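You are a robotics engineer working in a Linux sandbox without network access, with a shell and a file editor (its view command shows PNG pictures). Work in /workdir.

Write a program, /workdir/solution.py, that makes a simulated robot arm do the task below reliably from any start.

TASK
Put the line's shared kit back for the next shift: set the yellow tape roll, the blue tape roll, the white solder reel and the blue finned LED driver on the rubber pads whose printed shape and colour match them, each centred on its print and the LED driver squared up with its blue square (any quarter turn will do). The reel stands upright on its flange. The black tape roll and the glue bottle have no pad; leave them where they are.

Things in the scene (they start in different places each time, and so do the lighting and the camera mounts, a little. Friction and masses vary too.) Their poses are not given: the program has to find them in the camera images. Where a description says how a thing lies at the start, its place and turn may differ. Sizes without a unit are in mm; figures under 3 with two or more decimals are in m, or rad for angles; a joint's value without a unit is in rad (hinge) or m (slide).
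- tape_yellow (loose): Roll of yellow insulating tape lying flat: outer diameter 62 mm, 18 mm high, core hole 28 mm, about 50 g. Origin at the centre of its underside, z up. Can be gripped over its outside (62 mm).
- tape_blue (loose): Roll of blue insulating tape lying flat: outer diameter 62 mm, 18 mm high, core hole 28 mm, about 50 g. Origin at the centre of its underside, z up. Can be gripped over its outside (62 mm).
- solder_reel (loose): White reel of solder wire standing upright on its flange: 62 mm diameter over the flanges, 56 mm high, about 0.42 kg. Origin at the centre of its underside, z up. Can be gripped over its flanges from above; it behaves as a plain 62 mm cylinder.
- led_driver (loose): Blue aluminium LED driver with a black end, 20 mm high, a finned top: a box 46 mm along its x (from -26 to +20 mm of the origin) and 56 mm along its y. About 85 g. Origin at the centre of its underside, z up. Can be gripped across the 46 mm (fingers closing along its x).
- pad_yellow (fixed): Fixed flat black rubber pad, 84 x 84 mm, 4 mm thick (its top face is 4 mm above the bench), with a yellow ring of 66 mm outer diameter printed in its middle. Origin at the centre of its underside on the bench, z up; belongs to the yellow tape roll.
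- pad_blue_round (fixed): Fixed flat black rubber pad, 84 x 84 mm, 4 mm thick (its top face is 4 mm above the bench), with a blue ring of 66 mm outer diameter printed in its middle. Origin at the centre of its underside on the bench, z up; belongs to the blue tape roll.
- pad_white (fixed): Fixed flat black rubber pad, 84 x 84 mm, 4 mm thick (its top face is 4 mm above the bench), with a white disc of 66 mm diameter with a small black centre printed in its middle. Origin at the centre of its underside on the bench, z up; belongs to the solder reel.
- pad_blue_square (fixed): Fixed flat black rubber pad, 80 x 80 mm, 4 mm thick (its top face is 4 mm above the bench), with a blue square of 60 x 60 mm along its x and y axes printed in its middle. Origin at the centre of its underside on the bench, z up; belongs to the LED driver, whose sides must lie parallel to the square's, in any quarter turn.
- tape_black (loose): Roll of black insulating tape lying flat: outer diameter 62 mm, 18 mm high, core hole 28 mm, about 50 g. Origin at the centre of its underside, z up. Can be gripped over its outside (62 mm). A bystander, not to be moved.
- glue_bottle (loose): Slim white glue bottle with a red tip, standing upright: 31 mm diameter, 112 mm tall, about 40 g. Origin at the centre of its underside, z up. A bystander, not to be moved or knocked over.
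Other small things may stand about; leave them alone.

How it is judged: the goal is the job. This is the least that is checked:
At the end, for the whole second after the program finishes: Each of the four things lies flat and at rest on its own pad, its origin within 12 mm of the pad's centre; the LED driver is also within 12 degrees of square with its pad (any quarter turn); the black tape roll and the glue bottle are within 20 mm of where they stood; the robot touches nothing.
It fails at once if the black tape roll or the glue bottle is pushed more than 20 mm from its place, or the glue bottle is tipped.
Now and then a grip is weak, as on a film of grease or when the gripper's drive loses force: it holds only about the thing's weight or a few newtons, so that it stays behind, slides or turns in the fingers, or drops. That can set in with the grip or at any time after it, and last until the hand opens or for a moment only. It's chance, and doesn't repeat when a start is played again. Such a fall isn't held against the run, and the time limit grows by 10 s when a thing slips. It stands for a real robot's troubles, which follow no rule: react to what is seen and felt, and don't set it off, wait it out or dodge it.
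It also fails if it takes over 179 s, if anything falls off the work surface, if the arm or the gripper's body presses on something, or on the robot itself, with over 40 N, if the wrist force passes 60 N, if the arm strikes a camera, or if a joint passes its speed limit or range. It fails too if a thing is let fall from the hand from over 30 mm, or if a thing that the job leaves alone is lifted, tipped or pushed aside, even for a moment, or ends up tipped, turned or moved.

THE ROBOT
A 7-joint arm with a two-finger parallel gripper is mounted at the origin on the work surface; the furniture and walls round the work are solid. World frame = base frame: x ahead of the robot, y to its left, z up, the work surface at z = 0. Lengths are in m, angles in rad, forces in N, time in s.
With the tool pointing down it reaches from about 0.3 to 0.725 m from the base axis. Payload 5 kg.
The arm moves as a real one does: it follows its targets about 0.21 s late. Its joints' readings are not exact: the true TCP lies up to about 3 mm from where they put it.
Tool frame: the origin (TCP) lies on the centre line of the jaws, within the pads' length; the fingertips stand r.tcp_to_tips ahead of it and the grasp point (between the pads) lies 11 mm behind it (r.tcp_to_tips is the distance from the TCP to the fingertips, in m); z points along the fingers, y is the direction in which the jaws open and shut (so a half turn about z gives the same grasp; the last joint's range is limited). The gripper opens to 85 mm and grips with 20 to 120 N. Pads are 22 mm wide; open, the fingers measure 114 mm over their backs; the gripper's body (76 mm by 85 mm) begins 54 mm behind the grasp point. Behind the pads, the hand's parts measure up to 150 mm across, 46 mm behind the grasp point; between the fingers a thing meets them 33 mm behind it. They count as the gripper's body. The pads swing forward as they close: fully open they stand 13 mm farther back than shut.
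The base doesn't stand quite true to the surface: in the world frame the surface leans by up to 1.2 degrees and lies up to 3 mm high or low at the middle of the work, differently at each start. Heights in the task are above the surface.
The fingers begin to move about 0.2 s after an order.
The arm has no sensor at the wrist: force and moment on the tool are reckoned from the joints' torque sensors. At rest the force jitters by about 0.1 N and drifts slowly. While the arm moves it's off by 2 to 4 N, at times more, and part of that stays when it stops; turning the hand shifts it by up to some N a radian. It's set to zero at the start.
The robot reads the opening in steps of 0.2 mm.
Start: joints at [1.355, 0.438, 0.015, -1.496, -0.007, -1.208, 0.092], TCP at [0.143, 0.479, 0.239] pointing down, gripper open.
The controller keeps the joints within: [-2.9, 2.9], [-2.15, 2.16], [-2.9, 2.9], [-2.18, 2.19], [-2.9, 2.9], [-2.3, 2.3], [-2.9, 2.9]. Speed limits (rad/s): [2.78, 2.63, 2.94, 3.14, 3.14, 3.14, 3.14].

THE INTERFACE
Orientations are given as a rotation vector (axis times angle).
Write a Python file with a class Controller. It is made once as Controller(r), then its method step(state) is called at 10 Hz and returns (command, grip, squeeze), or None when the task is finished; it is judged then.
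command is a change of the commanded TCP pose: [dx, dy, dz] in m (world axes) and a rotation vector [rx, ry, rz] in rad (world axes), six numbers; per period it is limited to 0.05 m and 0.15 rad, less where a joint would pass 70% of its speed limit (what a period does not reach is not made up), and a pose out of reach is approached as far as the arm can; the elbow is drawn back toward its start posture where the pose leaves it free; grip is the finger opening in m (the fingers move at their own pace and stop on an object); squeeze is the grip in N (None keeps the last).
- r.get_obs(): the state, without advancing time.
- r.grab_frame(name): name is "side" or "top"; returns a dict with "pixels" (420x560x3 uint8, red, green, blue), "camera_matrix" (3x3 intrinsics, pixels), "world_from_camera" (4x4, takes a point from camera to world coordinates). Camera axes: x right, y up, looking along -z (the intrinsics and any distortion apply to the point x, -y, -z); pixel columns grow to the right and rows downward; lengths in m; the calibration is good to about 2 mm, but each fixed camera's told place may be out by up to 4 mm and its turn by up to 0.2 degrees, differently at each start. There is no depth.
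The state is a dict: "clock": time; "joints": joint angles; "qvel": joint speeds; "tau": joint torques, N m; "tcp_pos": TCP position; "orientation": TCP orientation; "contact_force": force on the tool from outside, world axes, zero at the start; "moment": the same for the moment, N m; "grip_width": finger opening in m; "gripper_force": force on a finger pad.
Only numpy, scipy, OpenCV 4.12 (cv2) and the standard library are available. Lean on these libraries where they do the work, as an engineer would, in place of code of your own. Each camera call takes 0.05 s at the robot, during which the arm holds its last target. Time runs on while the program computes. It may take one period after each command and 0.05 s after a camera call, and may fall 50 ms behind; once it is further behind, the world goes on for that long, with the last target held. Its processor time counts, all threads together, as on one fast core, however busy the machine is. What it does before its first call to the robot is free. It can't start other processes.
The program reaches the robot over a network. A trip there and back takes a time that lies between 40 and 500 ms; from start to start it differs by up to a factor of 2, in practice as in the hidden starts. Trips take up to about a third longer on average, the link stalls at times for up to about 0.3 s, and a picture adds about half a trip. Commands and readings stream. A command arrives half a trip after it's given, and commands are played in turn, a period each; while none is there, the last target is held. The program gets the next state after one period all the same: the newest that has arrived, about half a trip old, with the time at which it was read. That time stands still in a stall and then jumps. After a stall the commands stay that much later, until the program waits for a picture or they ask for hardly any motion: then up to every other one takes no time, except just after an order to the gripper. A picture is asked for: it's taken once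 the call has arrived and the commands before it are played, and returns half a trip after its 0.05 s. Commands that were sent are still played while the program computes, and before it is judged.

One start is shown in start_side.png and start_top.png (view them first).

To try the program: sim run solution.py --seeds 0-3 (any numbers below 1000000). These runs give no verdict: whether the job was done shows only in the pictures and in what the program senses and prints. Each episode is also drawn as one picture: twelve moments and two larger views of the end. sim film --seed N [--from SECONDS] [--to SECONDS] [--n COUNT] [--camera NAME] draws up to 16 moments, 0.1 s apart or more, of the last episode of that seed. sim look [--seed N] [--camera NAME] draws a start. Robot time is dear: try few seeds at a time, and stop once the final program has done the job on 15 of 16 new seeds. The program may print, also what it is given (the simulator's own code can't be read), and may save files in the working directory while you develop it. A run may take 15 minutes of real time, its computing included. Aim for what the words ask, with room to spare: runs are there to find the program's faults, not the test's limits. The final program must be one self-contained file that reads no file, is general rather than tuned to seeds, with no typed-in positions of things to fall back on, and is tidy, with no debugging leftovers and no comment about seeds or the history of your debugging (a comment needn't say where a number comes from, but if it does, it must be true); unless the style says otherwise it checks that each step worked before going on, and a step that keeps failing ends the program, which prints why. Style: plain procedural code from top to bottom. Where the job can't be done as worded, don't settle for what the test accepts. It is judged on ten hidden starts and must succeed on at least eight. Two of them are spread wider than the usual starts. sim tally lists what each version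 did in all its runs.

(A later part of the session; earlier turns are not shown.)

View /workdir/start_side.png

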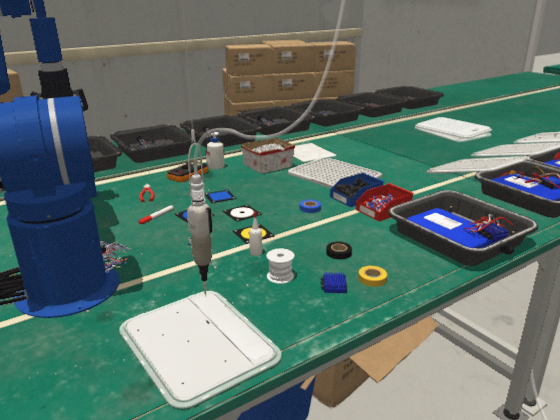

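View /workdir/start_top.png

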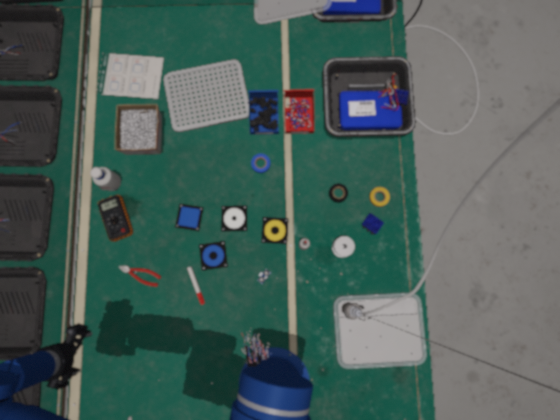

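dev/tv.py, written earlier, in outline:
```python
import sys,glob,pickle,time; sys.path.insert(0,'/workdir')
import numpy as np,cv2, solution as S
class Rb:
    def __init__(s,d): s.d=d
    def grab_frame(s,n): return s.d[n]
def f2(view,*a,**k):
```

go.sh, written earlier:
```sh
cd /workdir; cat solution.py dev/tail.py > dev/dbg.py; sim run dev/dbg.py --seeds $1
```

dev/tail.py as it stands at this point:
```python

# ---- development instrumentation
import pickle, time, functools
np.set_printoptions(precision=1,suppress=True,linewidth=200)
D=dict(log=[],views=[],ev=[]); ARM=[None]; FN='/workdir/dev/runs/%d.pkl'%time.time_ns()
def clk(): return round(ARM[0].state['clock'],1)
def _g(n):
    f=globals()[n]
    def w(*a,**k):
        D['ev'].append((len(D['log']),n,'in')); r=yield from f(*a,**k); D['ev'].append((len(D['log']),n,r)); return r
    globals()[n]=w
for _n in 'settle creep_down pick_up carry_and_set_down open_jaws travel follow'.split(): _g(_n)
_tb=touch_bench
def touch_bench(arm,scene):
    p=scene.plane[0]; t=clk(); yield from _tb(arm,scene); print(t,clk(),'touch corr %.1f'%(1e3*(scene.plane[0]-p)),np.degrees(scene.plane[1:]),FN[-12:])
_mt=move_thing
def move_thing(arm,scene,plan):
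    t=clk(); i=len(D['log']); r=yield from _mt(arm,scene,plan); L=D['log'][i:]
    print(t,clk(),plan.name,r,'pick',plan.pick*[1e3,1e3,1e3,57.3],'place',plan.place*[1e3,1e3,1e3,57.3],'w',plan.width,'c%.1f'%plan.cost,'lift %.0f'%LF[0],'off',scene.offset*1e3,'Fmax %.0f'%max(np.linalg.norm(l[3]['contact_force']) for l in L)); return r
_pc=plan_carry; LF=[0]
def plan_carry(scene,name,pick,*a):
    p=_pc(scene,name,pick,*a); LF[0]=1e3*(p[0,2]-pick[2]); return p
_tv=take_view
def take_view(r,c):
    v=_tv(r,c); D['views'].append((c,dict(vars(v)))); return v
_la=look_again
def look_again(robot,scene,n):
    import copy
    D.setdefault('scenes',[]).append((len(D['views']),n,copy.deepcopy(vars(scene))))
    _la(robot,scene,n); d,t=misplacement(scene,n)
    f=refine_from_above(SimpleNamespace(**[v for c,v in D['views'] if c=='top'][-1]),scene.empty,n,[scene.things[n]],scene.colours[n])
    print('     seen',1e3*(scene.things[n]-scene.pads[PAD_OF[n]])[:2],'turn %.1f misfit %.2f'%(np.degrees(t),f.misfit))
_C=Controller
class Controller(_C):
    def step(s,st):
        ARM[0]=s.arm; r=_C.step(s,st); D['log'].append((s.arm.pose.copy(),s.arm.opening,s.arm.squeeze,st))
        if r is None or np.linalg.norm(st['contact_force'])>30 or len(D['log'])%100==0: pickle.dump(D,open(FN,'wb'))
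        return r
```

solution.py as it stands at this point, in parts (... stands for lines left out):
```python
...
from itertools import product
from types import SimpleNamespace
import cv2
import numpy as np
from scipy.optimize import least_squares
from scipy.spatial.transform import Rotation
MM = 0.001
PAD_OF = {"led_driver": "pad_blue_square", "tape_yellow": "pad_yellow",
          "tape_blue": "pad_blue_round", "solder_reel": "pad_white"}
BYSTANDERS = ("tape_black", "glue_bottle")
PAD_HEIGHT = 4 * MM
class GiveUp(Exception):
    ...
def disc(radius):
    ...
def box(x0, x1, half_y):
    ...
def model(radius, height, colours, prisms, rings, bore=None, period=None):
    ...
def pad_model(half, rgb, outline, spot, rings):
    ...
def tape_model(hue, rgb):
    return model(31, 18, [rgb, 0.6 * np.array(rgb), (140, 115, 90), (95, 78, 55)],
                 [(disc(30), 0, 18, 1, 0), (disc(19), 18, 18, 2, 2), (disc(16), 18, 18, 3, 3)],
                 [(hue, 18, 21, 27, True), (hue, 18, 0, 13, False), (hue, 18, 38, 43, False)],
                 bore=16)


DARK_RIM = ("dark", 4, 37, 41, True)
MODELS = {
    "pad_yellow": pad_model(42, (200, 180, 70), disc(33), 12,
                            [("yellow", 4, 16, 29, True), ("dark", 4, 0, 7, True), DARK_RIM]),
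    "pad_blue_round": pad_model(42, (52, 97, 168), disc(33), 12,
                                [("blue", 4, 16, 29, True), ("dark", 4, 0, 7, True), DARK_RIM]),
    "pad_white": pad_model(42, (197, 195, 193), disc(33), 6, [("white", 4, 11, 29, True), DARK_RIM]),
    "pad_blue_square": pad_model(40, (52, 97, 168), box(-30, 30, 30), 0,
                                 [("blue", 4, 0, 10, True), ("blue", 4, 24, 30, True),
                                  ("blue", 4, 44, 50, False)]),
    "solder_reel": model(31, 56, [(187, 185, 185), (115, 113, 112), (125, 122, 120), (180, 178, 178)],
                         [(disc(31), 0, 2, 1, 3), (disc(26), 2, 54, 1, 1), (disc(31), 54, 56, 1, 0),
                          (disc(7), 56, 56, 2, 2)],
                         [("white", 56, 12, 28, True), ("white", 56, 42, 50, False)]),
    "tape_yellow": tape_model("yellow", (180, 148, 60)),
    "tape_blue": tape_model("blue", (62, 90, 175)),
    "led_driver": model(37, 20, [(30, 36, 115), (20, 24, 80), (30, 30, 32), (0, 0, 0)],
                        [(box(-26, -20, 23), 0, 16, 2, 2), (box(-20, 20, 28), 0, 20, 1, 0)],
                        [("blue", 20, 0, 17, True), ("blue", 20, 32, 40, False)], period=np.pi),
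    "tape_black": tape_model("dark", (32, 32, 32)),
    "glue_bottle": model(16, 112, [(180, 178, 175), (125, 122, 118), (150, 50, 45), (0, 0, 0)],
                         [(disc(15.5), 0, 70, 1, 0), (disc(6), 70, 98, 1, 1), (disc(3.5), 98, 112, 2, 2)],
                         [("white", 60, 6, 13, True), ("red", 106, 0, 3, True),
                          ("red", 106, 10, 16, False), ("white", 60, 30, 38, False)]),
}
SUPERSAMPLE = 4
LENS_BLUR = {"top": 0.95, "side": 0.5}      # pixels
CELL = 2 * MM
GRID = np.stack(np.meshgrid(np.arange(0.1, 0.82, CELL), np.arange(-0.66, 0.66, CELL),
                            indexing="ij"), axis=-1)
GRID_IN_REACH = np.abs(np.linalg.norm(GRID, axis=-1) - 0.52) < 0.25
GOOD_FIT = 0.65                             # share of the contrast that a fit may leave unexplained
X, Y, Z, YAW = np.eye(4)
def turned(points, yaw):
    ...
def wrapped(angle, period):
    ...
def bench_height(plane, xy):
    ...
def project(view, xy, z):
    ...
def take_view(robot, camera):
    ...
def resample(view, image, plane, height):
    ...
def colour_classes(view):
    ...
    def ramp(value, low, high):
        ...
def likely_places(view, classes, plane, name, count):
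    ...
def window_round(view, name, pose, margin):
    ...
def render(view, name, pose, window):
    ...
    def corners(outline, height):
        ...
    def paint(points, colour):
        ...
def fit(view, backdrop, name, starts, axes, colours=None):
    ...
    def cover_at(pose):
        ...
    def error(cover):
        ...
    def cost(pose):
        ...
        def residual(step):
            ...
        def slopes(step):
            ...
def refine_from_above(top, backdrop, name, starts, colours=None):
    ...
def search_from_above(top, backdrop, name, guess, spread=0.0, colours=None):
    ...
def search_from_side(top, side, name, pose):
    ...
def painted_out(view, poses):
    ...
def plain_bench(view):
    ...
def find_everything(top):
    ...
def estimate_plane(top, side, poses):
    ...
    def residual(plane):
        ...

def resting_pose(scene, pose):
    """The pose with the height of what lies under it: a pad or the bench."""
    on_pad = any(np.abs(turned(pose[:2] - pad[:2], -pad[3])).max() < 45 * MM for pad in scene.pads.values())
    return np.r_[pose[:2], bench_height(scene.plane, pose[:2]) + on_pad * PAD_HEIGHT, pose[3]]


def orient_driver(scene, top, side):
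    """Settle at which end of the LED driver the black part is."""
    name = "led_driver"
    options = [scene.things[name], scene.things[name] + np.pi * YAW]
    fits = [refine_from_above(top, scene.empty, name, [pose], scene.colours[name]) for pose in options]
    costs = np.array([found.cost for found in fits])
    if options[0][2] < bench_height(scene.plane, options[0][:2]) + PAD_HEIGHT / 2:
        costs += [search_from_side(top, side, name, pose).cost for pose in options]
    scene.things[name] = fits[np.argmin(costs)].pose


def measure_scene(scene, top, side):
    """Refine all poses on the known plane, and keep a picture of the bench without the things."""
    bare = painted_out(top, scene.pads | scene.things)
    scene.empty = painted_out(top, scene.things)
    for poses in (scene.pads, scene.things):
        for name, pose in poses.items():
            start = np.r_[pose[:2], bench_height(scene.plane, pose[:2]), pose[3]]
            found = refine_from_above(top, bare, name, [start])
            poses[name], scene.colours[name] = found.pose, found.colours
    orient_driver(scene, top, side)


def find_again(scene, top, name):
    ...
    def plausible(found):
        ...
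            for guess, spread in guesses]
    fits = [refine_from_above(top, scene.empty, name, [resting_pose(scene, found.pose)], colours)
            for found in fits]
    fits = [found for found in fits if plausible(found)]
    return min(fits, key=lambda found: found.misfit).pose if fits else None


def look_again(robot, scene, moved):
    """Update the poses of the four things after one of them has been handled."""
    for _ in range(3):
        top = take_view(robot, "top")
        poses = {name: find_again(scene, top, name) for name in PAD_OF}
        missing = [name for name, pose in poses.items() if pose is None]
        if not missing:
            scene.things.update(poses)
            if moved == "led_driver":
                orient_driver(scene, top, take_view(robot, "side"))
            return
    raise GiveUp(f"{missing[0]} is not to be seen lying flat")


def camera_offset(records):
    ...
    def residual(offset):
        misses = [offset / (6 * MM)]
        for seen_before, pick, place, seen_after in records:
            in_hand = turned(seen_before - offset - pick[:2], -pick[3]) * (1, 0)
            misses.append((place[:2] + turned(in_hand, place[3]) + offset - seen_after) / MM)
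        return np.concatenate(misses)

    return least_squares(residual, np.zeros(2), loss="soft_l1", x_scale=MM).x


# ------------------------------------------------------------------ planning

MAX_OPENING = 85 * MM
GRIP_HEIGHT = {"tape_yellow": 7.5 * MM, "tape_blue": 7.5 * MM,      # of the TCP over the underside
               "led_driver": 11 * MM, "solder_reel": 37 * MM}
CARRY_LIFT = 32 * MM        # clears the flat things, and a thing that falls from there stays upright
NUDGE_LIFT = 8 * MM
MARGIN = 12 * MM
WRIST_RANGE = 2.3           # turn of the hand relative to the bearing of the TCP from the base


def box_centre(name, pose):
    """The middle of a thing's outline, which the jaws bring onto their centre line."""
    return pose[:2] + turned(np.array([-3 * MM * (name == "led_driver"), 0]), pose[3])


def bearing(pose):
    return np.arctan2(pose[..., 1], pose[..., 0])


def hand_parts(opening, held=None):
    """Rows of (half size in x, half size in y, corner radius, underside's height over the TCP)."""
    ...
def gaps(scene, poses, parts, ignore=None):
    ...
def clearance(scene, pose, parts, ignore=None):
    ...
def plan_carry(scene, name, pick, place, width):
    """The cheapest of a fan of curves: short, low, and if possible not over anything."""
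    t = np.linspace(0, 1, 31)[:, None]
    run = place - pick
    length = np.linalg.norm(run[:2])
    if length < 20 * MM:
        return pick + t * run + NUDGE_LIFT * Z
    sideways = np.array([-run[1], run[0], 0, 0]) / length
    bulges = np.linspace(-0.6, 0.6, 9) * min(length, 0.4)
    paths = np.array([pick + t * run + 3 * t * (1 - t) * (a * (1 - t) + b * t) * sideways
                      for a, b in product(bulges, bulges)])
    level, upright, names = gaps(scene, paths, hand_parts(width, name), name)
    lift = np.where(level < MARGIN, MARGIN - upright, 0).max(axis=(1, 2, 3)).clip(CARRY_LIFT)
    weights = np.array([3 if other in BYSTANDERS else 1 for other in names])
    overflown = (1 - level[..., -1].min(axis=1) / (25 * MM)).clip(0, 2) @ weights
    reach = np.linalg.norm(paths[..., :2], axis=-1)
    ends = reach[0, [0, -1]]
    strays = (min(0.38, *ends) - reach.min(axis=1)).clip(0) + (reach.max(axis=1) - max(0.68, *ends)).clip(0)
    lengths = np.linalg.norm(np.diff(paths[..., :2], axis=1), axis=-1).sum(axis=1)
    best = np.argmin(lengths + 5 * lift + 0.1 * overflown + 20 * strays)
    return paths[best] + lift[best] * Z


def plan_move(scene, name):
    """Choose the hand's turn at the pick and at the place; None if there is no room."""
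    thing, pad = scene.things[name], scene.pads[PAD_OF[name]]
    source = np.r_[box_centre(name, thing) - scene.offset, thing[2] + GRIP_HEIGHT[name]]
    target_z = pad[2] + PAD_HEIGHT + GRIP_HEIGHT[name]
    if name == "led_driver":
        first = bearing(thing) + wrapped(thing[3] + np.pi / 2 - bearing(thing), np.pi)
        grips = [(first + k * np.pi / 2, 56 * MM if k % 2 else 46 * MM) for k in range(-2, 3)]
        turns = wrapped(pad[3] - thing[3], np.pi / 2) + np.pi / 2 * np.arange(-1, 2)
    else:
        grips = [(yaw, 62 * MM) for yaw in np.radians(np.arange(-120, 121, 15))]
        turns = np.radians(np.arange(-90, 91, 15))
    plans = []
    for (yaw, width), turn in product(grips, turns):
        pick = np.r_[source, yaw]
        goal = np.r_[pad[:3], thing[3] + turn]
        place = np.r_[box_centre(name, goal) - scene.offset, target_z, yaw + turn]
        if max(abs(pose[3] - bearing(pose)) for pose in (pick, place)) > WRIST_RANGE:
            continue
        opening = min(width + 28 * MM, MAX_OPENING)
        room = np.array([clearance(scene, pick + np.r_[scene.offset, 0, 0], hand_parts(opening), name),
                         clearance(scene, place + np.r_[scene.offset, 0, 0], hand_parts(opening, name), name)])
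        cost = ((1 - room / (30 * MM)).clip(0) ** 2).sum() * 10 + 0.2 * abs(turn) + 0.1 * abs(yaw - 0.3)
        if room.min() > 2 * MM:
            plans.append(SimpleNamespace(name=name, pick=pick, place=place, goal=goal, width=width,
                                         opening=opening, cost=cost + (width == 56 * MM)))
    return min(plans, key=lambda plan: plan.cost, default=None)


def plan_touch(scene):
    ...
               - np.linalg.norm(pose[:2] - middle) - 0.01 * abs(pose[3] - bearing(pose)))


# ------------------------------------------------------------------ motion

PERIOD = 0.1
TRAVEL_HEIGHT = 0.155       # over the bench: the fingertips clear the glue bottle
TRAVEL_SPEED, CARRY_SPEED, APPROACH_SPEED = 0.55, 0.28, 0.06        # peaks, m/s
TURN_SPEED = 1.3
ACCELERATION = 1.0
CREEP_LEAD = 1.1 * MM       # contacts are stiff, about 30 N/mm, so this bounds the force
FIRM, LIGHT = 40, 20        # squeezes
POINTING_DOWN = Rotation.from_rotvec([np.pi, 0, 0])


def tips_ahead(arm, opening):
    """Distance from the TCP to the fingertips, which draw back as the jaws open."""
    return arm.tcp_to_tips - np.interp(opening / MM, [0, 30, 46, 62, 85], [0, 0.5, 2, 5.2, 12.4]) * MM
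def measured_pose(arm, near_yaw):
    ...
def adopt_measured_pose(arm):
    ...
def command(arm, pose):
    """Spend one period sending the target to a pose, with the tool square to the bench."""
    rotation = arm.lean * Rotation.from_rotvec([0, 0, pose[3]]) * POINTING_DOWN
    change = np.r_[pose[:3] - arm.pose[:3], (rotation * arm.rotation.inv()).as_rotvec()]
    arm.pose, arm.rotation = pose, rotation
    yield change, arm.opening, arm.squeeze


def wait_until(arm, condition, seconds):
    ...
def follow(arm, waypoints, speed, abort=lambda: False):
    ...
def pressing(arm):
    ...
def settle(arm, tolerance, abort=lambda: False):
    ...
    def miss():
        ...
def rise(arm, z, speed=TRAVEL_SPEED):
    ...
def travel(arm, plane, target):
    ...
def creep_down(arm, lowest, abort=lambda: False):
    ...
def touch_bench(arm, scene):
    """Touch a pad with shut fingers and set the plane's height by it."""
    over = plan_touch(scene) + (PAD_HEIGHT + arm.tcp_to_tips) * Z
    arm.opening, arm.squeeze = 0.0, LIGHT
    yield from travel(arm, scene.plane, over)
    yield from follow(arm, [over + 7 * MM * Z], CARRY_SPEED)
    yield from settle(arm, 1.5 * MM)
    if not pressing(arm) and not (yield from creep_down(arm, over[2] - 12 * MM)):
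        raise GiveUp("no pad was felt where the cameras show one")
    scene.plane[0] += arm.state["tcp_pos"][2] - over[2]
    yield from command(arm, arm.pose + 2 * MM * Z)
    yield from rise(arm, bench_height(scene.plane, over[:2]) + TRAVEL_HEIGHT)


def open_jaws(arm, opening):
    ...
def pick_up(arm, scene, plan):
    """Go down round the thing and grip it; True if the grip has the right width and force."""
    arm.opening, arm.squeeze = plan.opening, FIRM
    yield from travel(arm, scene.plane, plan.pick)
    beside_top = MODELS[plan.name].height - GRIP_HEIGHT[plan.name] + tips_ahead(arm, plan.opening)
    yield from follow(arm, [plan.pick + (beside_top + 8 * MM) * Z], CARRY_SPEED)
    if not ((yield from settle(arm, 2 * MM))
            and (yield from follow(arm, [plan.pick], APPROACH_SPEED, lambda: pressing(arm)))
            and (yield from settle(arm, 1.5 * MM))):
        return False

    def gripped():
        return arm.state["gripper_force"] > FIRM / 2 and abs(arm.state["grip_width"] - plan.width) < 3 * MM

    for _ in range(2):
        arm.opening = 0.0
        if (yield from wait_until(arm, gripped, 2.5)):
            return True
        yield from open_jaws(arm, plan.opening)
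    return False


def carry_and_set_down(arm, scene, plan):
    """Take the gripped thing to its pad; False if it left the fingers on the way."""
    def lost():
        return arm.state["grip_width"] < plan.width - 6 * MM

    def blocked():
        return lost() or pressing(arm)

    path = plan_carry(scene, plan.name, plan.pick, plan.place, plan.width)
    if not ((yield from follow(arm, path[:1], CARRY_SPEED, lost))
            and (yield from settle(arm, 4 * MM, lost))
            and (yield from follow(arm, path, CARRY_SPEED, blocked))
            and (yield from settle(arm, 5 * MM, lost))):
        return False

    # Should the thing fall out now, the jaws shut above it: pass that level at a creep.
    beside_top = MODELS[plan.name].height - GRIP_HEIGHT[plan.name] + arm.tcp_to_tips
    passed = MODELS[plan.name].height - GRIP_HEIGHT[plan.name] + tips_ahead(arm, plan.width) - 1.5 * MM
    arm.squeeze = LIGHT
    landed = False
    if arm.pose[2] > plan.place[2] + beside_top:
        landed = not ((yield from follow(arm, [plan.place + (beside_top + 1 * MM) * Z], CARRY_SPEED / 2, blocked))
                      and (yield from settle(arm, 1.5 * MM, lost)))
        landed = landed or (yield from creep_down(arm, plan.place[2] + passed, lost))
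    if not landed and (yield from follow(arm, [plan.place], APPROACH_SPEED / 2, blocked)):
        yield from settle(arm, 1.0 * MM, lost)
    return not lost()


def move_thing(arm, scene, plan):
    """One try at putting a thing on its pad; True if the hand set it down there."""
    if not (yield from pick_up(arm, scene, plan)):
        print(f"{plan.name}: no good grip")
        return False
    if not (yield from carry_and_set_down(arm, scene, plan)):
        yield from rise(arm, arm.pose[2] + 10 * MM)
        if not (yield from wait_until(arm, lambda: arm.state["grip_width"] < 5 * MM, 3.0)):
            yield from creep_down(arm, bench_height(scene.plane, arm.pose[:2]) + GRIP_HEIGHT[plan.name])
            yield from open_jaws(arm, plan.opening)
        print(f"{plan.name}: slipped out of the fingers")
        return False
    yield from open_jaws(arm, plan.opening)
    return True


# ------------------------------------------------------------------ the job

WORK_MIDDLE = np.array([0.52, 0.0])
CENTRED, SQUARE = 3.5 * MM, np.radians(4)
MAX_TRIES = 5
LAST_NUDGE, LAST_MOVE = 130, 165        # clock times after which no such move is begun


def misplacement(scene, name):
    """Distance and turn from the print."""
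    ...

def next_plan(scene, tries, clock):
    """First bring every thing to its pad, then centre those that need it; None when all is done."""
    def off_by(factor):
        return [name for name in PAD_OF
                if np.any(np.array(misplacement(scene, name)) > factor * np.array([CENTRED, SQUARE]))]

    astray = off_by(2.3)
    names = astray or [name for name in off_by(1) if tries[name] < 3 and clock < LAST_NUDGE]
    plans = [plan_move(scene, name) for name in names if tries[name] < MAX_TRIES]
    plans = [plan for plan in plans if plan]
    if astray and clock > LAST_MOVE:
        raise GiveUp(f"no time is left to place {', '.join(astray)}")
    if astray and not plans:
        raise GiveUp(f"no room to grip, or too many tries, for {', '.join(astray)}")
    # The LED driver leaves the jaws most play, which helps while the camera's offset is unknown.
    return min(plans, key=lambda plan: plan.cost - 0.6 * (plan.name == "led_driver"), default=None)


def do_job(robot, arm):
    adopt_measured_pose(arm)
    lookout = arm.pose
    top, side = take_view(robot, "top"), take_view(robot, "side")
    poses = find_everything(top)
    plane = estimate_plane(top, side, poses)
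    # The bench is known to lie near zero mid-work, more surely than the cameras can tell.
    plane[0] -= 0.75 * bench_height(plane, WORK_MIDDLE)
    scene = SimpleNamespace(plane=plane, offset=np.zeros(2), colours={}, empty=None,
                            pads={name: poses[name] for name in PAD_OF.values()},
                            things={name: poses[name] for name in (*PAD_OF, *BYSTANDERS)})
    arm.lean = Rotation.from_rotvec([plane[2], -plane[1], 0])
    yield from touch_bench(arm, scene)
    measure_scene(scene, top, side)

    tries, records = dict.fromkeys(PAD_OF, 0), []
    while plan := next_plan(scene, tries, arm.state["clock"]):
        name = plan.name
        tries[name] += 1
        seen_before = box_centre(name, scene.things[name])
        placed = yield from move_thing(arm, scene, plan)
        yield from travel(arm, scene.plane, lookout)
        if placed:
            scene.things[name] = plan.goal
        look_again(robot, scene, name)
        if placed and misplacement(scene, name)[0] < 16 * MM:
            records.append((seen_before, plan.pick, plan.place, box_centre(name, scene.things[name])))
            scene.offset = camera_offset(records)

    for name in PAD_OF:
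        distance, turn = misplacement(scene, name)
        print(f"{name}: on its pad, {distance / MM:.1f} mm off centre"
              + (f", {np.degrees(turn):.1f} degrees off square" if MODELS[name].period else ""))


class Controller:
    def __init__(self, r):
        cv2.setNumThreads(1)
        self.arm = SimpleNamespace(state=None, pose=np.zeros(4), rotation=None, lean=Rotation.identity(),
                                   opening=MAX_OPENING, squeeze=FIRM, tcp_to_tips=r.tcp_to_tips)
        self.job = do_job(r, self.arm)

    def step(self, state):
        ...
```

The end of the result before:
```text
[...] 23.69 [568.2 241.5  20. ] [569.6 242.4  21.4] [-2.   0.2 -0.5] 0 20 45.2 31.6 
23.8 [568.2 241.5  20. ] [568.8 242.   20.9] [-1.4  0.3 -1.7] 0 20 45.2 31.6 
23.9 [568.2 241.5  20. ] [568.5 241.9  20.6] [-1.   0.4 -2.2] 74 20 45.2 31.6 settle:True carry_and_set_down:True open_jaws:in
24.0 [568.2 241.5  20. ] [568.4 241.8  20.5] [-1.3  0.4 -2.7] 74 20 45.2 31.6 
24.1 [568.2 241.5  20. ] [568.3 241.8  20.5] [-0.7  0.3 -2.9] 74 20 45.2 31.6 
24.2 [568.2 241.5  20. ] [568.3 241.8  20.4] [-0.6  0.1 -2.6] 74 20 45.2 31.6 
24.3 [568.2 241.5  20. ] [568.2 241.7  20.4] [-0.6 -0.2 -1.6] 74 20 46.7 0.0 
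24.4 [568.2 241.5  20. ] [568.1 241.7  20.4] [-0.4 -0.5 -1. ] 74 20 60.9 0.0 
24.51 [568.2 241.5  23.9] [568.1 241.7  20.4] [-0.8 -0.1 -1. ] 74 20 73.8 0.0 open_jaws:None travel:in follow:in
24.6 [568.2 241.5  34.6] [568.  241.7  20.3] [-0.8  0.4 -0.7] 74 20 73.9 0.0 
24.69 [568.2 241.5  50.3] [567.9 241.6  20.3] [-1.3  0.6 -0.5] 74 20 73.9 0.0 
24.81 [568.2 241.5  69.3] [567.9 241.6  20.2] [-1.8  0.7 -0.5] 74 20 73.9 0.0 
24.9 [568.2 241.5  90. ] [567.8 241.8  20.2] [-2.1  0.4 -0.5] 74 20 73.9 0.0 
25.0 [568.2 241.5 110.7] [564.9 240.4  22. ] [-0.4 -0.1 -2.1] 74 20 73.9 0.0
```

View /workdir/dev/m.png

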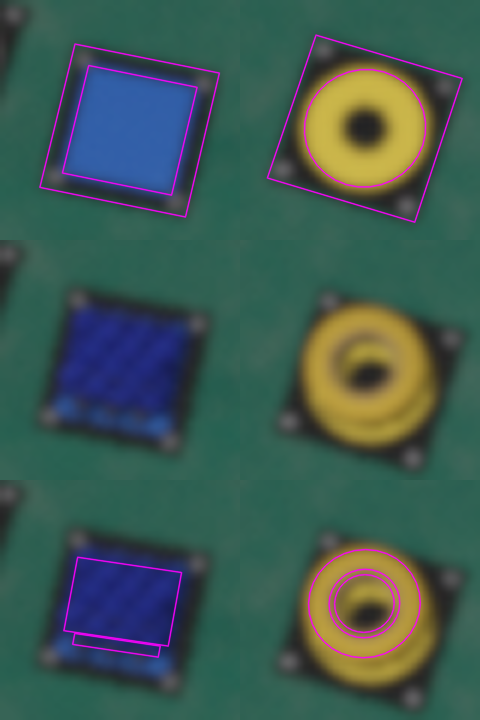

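```bash
cd /workdir; cat > dev/dr.py <<'E'
from tv import *
from types import SimpleNamespace as N
T=[];Sd=[];Rr=[]
for d in F:
    top=S.take_view(Rb(d),'top'); side=S.take_view(Rb(d),'side')
    P=S.find_everything(top); pl=S.estimate_plane(top,side,P)
    sc=N(plane=pl,colours={},pads={n:P[n] for n in S.PAD_OF.values()},things={n:P[n] for n in (*S.PAD_OF,*S.BYSTANDERS)})
    rec.clear(); S.measure_scene(sc,top,side); print([round(r.cost) for _,_,r in rec[-4:]], np.array([r.misfit for _,_,r in rec[:10]]))
    p=sc.things['led_driver']; q=S.search_from_side(top,side,'led_driver',p).pose
    uv=S.project(side,q[:2],q[2]+.01).astype(int)
    Sd.append(cv2.resize(side.pixels[uv[1]-17:uv[1]+17,uv[0]-17:uv[0]+17,::-1],(272,272),interpolation=cv2.INTER_CUBIC)); Rr.append(cv2.resize(tile(side,'led_driver',q),(272,272)))
    g=np.stack(np.meshgrid(np.arange(-136,136),np.arange(-136,136)),-1)/3000
    T.append(cv2.remap(top.pixels,S.project(top,p[:2]+S.turned(g,p[3]),p[2]+.015).astype(np.float32),None,cv2.INTER_CUBIC)[:,:,::-1])
m=np.mean(T,0).astype(np.uint8).copy(); cv2.rectangle(m,(76,52),(196,220),(255,0,255))
T.append(m);Sd.append(m);Rr.append(m)
cv2.imwrite('dev/m.png',np.clip(1.5*np.vstack([np.hstack(x) for x in (T[:7],Sd[:7],Rr[:7],T[7:],Sd[7:],Rr[7:])]),0,255).astype(np.uint8))
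E
python3 dev/dr.py
```

View /workdir/dev/m.png

```text
[64, 60, 2056, 2000] [0.1  0.14 0.14 0.13 0.16 0.13 0.15 0.06 0.13 0.45]
[151, 153, 3999, 3960] [0.21 0.12 0.12 0.11 0.23 0.14 0.22 0.07 0.26 0.5 ]
[64, 44, 4883, 4935] [0.11 0.12 0.13 0.15 0.16 0.16 0.2  0.07 0.18 0.29]
[160, 192, 2057, 2148] [0.1  0.12 0.13 0.12 0.15 0.16 0.31 0.06 0.24 0.35]
[42, 72, 601, 606] [0.11 0.14 0.14 0.12 0.13 0.22 0.16 0.04 0.13 0.21]
[57, 67, 1645, 1684] [0.1  0.13 0.13 0.12 0.15 0.23 0.2  0.05 0.13 0.24]
[245, 238, 3073, 3140] [0.21 0.11 0.11 0.09 0.17 0.15 0.2  0.05 0.19 0.26]
[96, 141, 1741, 1785] [0.11 0.13 0.16 0.15 0.21 0.16 0.18 0.11 0.26 0.31]
[93, 89, 5286, 5297] [0.11 0.12 0.16 0.12 0.19 0.14 0.32 0.06 0.25 0.31]
[82, 89, 2994, 3003] [0.11 0.13 0.14 0.13 0.14 0.14 0.2  0.07 0.29 0.39]
[528, 523, 1875, 1737] [0.09 0.12 0.11 0.11 0.15 0.16 0.46 0.09 0.19 0.35]
[84, 68, 925, 985] [0.1  0.12 0.13 0.12 0.16 0.21 0.3  0.07 0.12 0.25]
[94, 96, 2532, 2520] [0.13 0.16 0.25 0.15 0.2  0.23 0.29 0.07 0.16 0.28]
```

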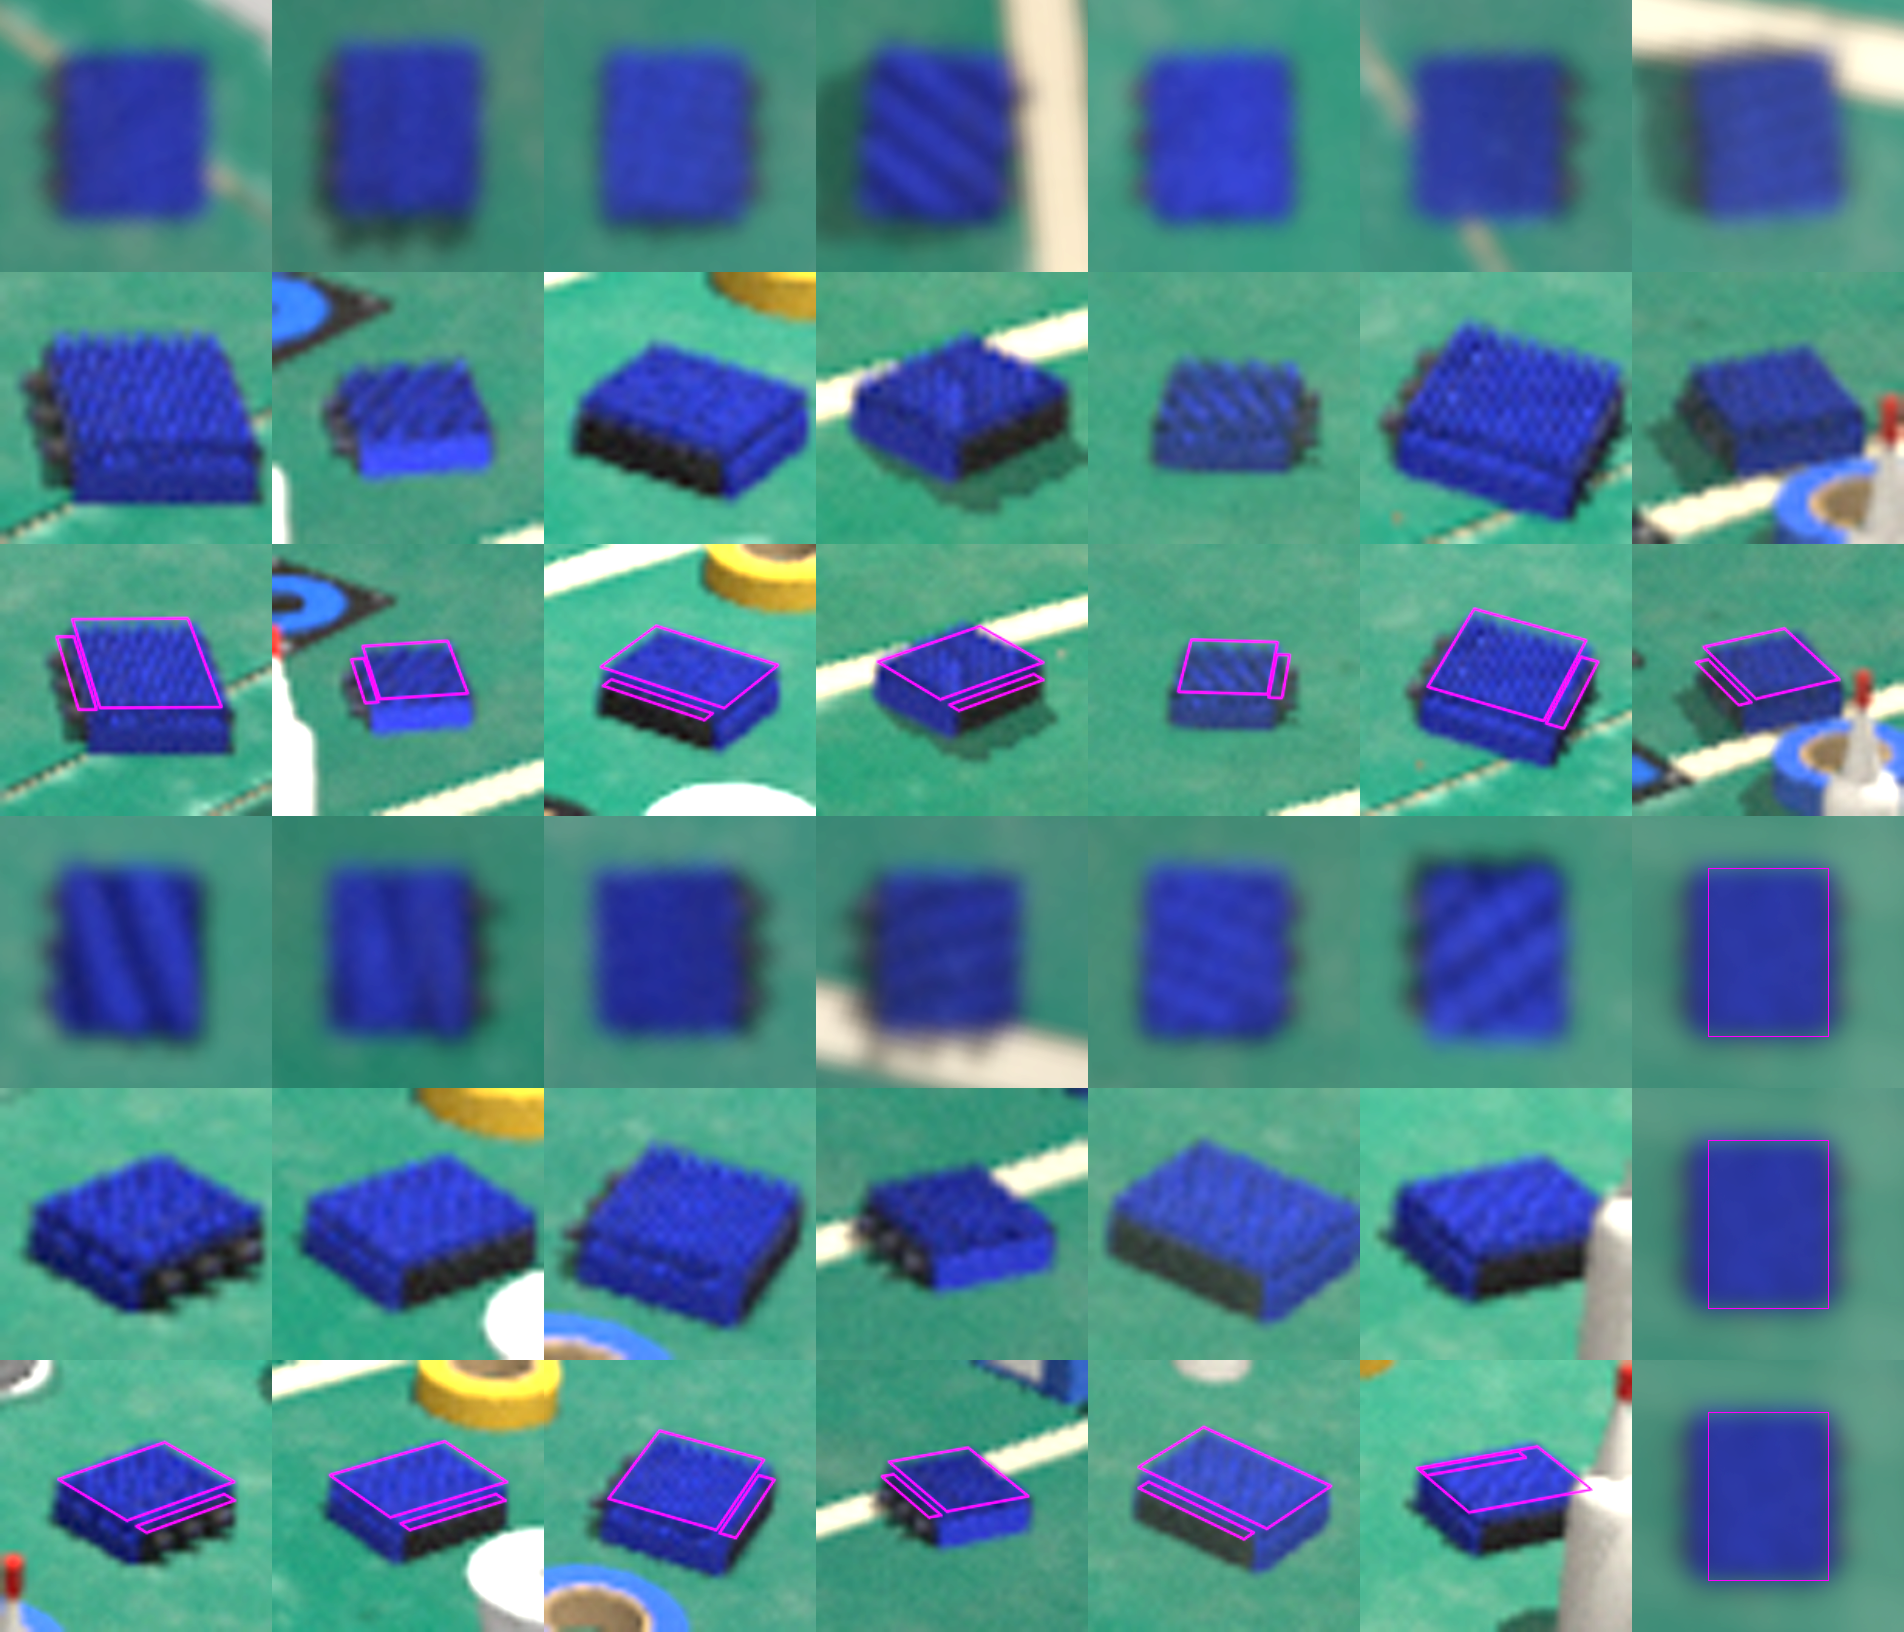

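```bash
cd /workdir; cat > dev/dr2.py <<'E'
from tv import *
from types import SimpleNamespace as N
from multiprocessing import Pool
flip=[0,0,1,1,0,1,1,0,1,1,0,1,0]
data=[]
for d,f in zip(F,flip):
    top=S.take_view(Rb(d),'top'); side=S.take_view(Rb(d),'side')
    P=S.find_everything(top); pl=S.estimate_plane(top,side,P)
    sc=N(plane=pl,colours={},pads={n:P[n] for n in S.PAD_OF.values()},things={n:P[n] for n in (*S.PAD_OF,*S.BYSTANDERS)})
    S.measure_scene(sc,top,side); p=sc.things['led_driver']+f*np.pi*S.YAW
    data.append((top,side,sc.empty,p,S.search_from_side(top,side,'led_driver',p).pose))
def setm(v):
    hx,hy,h,ph,pt,gl,gw,gz,gh,gy=v
    S.MODELS['led_driver'].prisms=[(S.box(-hx,hx,hy),0,h,1,0),(S.box(hx,hx+pt,hy),0,ph,2,2),(S.box(-hx-pt,-hx,hy),0,ph,2,2)]+[(S.box(-gl,-hx,gw)+(0,k*gy),gz-gh,gz+gh,2,2) for k in(-1,0,1)]
def cost(v):
    setm(v); c=0
    for top,side,e,p,q in data:
        c+=2*S.refine_from_above(top,e,'led_driver',[p]).cost+S.fit(side,S.plain_bench(side),'led_driver',[q],[S.MM*S.X,S.MM*S.Y,.03*S.YAW]).cost
    return c
v=np.array([19.5,27.5,19,14,1,25,2.5,8,2.5,18.])
for it in range(2):
  for i in range(len(v)):
    c=[v+k*np.eye(len(v))[i]*(1,.5)[it] for k in(-2,-1,0,1,2)]
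    with Pool(4) as p: r=p.map(cost,c)
    v=c[int(np.argmin(r))]
  print(v,min(r))
setm(v)
for top,side,e,p,q in data:
    o=[p,p+np.pi*S.YAW]
    a=[S.refine_from_above(top,e,'led_driver',[x]) for x in o]; b=[S.search_from_side(top,side,'led_driver',x).cost for x in o]
    print(round(a[1].cost-a[0].cost),round(b[1]-b[0]),1e3*(a[1].pose-a[0].pose)[:2],np.degrees(a[0].pose[3]-p[3]).round(1))
E
time python3 dev/dr2.py
```

```text
[21.5 26.5 19.  15.   3.  23.   0.5 10.   0.5 19. ] 13815.306000619996
[22.  26.5 18.5 14.   2.5 23.  -0.5 10.  -0.5 19. ] 13675.89356295314
1 1 [-0.04 -0.05] -0.4
1 -1 [0.06 0.22] 0.3
1 0 [-0.05 -0.05] -0.5
0 1 [ 0.06 -0.05] 0.3
3 0 [-0.31  0.08] -1.5
0 0 [-0.05 -0.09] -0.7
-1 -1 [ 0.08 -0.08] -3.5
1 0 [-0.04  0.02] 1.4
0 0 [-0.04 -0.11] 0.8
1 0 [-0.09  0.25] -0.4
0 0 [0.   0.01] 0.2
0 1 [-0.05 -0.03] 1.4
1 0 [0.04 0.03] -0.3

real	1m27.646s
user	3m0.260s
sys	0m2.869s
```

```bash
cd /workdir; python3 - <<'E'
s=open('solution.py').read()
def rep(a,b,n=1):
    global s
    assert s.count(a)>=1,a
    s=s.replace(a,b)
def cut(a,b,new=''):
    global s
    i=s.index(a); j=s.index(b,i); s=s[:i]+new+s[j:]
rep("[(box(-26, -20, 23), 0, 16, 2, 2), (box(-20, 20, 28), 0, 20, 1, 0)],",
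    "[(box(-21.5, 21.5, 27), 0, 19, 1, 0), (box(-23.5, -21.5, 27), 0, 14, 2, 2),\n                         (box(21.5, 23.5, 27), 0, 14, 2, 2)],")
cut("def orient_driver","def measure_scene")
rep("measure_scene(scene, top, side)","measure_scene(scene, top)")
rep("    orient_driver(scene, top, side)\n","")
rep('''            if moved == "led_driver":
                orient_driver(scene, top, take_view(robot, "side"))
''','')
rep("def look_again(robot, scene, moved)","def look_again(robot, scene)")
rep("look_again(robot, scene, name)","look_again(robot, scene)")
cut("def box_centre","def bearing")
rep("box_centre(name, thing) - scene.offset","thing[:2] - scene.offset")
rep("box_centre(name, goal) - scene.offset","pad[:2] - scene.offset")
rep("seen_before = box_centre(name, scene.things[name])","seen_before = scene.things[name][:2]")
rep("box_centre(name, scene.things[name])))","scene.things[name][:2]))")
rep("        if placed and misplacement","        if placed and plan.width != LOPSIDED_WIDTH and misplacement")
rep("cost + (width == 56 * MM)","cost + 0.8 * (width == LOPSIDED_WIDTH)")
rep("56 * MM if k % 2 else 46 * MM","56 * MM if k % 2 else LOPSIDED_WIDTH")
rep("first = bearing(thing) + wrapped(thing[3] + np.pi / 2 - bearing(thing), np.pi)","first = bearing(thing) + wrapped(thing[3] + np.pi / 2 - bearing(thing), np.pi)")
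rep("CARRY_LIFT =","LOPSIDED_WIDTH = 46 * MM    # gripped this way, the LED driver's body sits a little off the jaws' middle\nCARRY_LIFT =")
rep('"led_driver": 11 * MM','"led_driver": 10 * MM')
rep('''    return min(plans, key=lambda plan: plan.cost, default=None)


def plan_touch''','''    if not plans:
        return None
    plan = min(plans, key=lambda plan: plan.cost)
    plan.path, carry_cost = plan_carry(scene, name, plan.pick, plan.place, plan.width)
    plan.cost += carry_cost
    return plan


def plan_touch''')
rep("return pick + t * run + NUDGE_LIFT * Z","return pick + t * run + NUDGE_LIFT * Z, 0.0")
rep('''    best = np.argmin(lengths + 5 * lift + 0.1 * overflown + 20 * strays)
    return paths[best] + lift[best] * Z''','''    costs = 2 * (lengths - length) + 10 * lift + 0.2 * overflown + 40 * strays
    best = np.argmin(costs)
    return paths[best] + lift[best] * Z, costs[best]''')
rep('"""The cheapest of a fan of curves:','"""Path and cost of the best of a fan of curves:')
rep("    path = plan_carry(scene, plan.name, plan.pick, plan.place, plan.width)\n","")
rep("follow(arm, path[:1]","follow(arm, plan.path[:1]"); rep("follow(arm, path, CARRY","follow(arm, plan.path, CARRY")
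rep("carry_and_set_down(arm, scene, plan)","carry_and_set_down(arm, plan)")
cut("    # The LED driver leaves the jaws","\n\ndef do_job","    return min(plans, key=lambda plan: plan.cost, default=None)\n")
rep("0.55, 0.28, 0.06","0.48, 0.26, 0.06")
rep("FIRM, LIGHT = 40, 20        # squeezes","SQUEEZE = 20                # a harder grip drags the thing into the bench, as the pads swing forward")
rep("arm.opening, arm.squeeze = 0.0, LIGHT","arm.opening = 0.0")
rep("arm.opening, arm.squeeze = plan.opening, FIRM","arm.opening = plan.opening")
rep("    arm.squeeze = LIGHT\n","")
rep("FIRM / 2","SQUEEZE / 2"); rep("arm.opening, arm.squeeze","arm.opening, SQUEEZE"); rep(" squeeze=FIRM,","")
rep("offset / (6 * MM)","offset / (4 * MM)"); rep("offset - seen_after) / MM)","offset - seen_after) / (1.5 * MM))")
rep("np.radians(4)","np.radians(5)"); rep("off_by(2.3)","off_by(2)")
open('solution.py','w').write(s)
s=open('dev/tail.py').read()
cut("_pc=plan_carry","_tv=",'LAST=[None]\n')
rep("LF[0]","(1e3*(plan.path[0,2]-plan.pick[2]))"); rep("    t=clk(); i=len","    LAST[0]=plan.name; t=clk(); i=len")
rep("def look_again(robot,scene,n):\n","def look_again(robot,scene):\n    n=LAST[0]\n"); rep("_la(robot,scene,n)","_la(robot,scene)"); rep("s.arm.squeeze","20")
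open('dev/tail.py','w').write(s)
E
sh dev/go.sh 0-2
```

```text
seed 0: ran (135.17 s, 2.18 s of it while the program computed)
  peaks (forces smoothed over 0.04 s; joint_speed as a share of its limit): {'wrist_N': 36.89, 'joint_speed': 0.33}
  printed:
    0.0 9.2 touch corr 1.9 [-0.2  0.7] 07913782.pkl
    tape_blue: slipped out of the fingers
    9.2 15.1 tape_blue False pick [490.5  41.4   9.9  15. ] place [451.  205.4  16.1  15. ] w 0.062 c0.3 lift 32 off [0. 0.] Fmax 22
         seen [  39.6 -167. ] turn 0.0 misfit 0.14
    18.1 31.8 tape_blue True pick [490.6  38.4   9.9  15. ] place [451.  205.4  16.1  15. ] w 0.062 c0.3 lift 32 off [0. 0.] Fmax 36
         seen [ 1.7 -2.1] turn 0.0 misfit 0.35
    solder_reel: slipped out of the fingers
    34.8 42.0 solder_reel False pick [ 424.1 -157.4   37.1   15. ] place [610.8 351.8  46.9  15. ] w 0.062 c0.3 lift 32 off [ 0.5 -2.1] Fmax 30
         seen [-186.9 -508. ] turn 0.0 misfit 0.05
    45.5 61.5 solder_reel True pick [ 423.9 -156.2   37.1   15. ] place [610.8 351.8  46.9  15. ] w 0.062 c0.3 lift 32 off [ 0.5 -2.1] Fmax 35
         seen [ 3.5 -0.7] turn 0.0 misfit 0.18
    64.6 82.6 tape_yellow True pick [ 378.1 -374.1    5.1   15. ] place [678.6 142.5  14.5  15. ] w 0.062 c0.4 lift 32 off [ 0.6 -2.6] Fmax 33
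         seen [ 4.9 -0.2] turn 0.0 misfit 0.33
    86.1 104.3 led_driver True pick [ 559.4 -422.5    6.4  -37. ] place [ 570.6  243.7   18.7 -101.3] w 0.056 c0.7 lift 32 off [ 0.6 -2.8] Fmax 11
         seen [ 3.6 -1.9] turn 1.1 misfit 0.15
    tape_yellow: slipped out of the fingers
    109.2 130.0 tape_yellow False pick [682.1 142.4  14.5  15. ] place [677.2 142.6  14.5  15. ] w 0.062 c0.0 lift 8 off [ 2.  -2.7] Fmax 29
         seen [ 5.4 -1. ] turn 0.0 misfit 0.33
    led_driver: on its pad, 4.4 mm off centre, 1.0 degrees off square
    tape_yellow: on its pad, 5.5 mm off centre
    tape_blue: on its pad, 2.7 mm off centre
    solder_reel: on its pad, 3.6 mm off centre
seed 1: ran (106.47 s, 1.82 s of it while the program computed)
  peaks (forces smoothed over 0.04 s; joint_speed as a share of its limit): {'wrist_N': 37.23, 'joint_speed': 0.36}
  printed:
    0.0 11.0 touch corr -0.9 [-0.9 -0.2] 60294140.pkl
    11.0 26.9 solder_reel True pick [ 629.6 -132.1   33.9   15. ] place [713.2  18.5  36.2  15. ] w 0.062 c0.3 lift 32 off [0. 0.] Fmax 25
         seen [1.1 1.8] turn 0.0 misfit 0.18
    30.6 55.3 led_driver True pick [543.2  16.4   7.8  94.3] place [548.8 153.9  11.4  88.7] w 0.056 c0.5 lift 32 off [-0.3  1.3] Fmax 22
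         seen [-2.4 -1.2] turn 0.1 misfit 0.16
    58.6 78.8 tape_blue True pick [ 534.  -165.9    6.    75. ] place [540.4 342.7   8.5  75. ] w 0.062 c0.5 lift 32 off [-2.5  0.8] Fmax 26
         seen [2.4 0.7] turn 0.0 misfit 0.28
    81.8 101.7 tape_yellow True pick [ 548.5 -257.4    6.     0. ] place [421.8 128.1  10.9   0. ] w 0.062 c0.4 lift 32 off [-1.6  0.8] Fmax 39
         seen [2.1 0.9] turn 0.0 misfit 0.39
    led_driver: on its pad, 3.0 mm off centre, 1.2 degrees off square
    tape_yellow: on its pad, 2.2 mm off centre
    tape_blue: on its pad, 2.6 mm off centre
    solder_reel: on its pad, 2.2 mm off centre
seed 2: ran (143.23 s, 1.97 s of it while the program computed)
  peaks (forces smoothed over 0.04 s; joint_speed as a share of its limit): {'wrist_N': 33.78, 'joint_speed': 0.4}
  printed:
    0.0 11.1 touch corr -2.8 [0.3 1. ] 03458772.pkl
    11.1 25.5 solder_reel True pick [ 687.1 -158.5   33.1   15. ] place [600.4 264.   44.4  15. ] w 0.062 c0.3 lift 32 off [0. 0.] Fmax 24
         seen [ 2.2 -0.8] turn 0.0 misfit 0.23
    28.5 43.3 tape_yellow True pick [ 577.  -182.5    2.6   15. ] place [594.5  36.1  10.6  15. ] w 0.062 c0.3 lift 32 off [ 0.3 -1. ] Fmax 34
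         seen [ 0.5 -1.2] turn 0.0 misfit 0.43
    46.8 65.9 tape_blue True pick [ 439.6 -392.4   -2.    15. ] place [456.8 268.2  14.2  15. ] w 0.062 c0.4 lift 32 off [ 0.4 -1.6] Fmax 30
         seen [ 4.  -0.3] turn 0.0 misfit 0.37
    68.8 84.5 led_driver True pick [ 617.1 -312.6    2.9  -66. ] place [443.2  53.6  12.7 -85.5] w 0.056 c0.7 lift 32 off [ 0.5 -1.9] Fmax 7
         seen [ 4.9 -1.8] turn 1.4 misfit 0.14
    tape_blue: slipped out of the fingers
    88.9 106.4 tape_blue False pick [457.1 267.2  14.2  15. ] place [453.1 267.5  14.2  15. ] w 0.062 c0.0 lift 8 off [ 4.1 -1. ] Fmax 22
         seen [ 4.1 -0.5] turn 0.0 misfit 0.35
    tape_blue: slipped out of the fingers
    109.3 126.9 tape_blue False pick [457.1 267.   14.2  15. ] place [453.1 267.5  14.2  15. ] w 0.062 c0.0 lift 8 off [ 4.1 -1. ] Fmax 35
         seen [ 5.1 -0.9] turn 0.0 misfit 0.35
    129.9 138.1 led_driver True pick [444.4  50.9  12.7  95.9] place [439.5  52.6  12.7  94.6] w 0.056 c0.1 lift 8 off [ 4.1 -1. ] Fmax 29
         seen [-0.4 -0.2] turn 0.1 misfit 0.18
    led_driver: on its pad, 0.5 mm off centre, 0.1 degrees off square
    tape_yellow: on its pad, 1.2 mm off centre
    tape_blue: on its pad, 5.2 mm off centre
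    solder_reel: on its pad, 2.4 mm off centre
seed 0 drawn, picture: /workdir/pics/film_19_0.png
seed 1 drawn, picture: /workdir/pics/film_19_1.png
seed 2 drawn, picture: /workdir/pics/film_19_2.png
3 run
```

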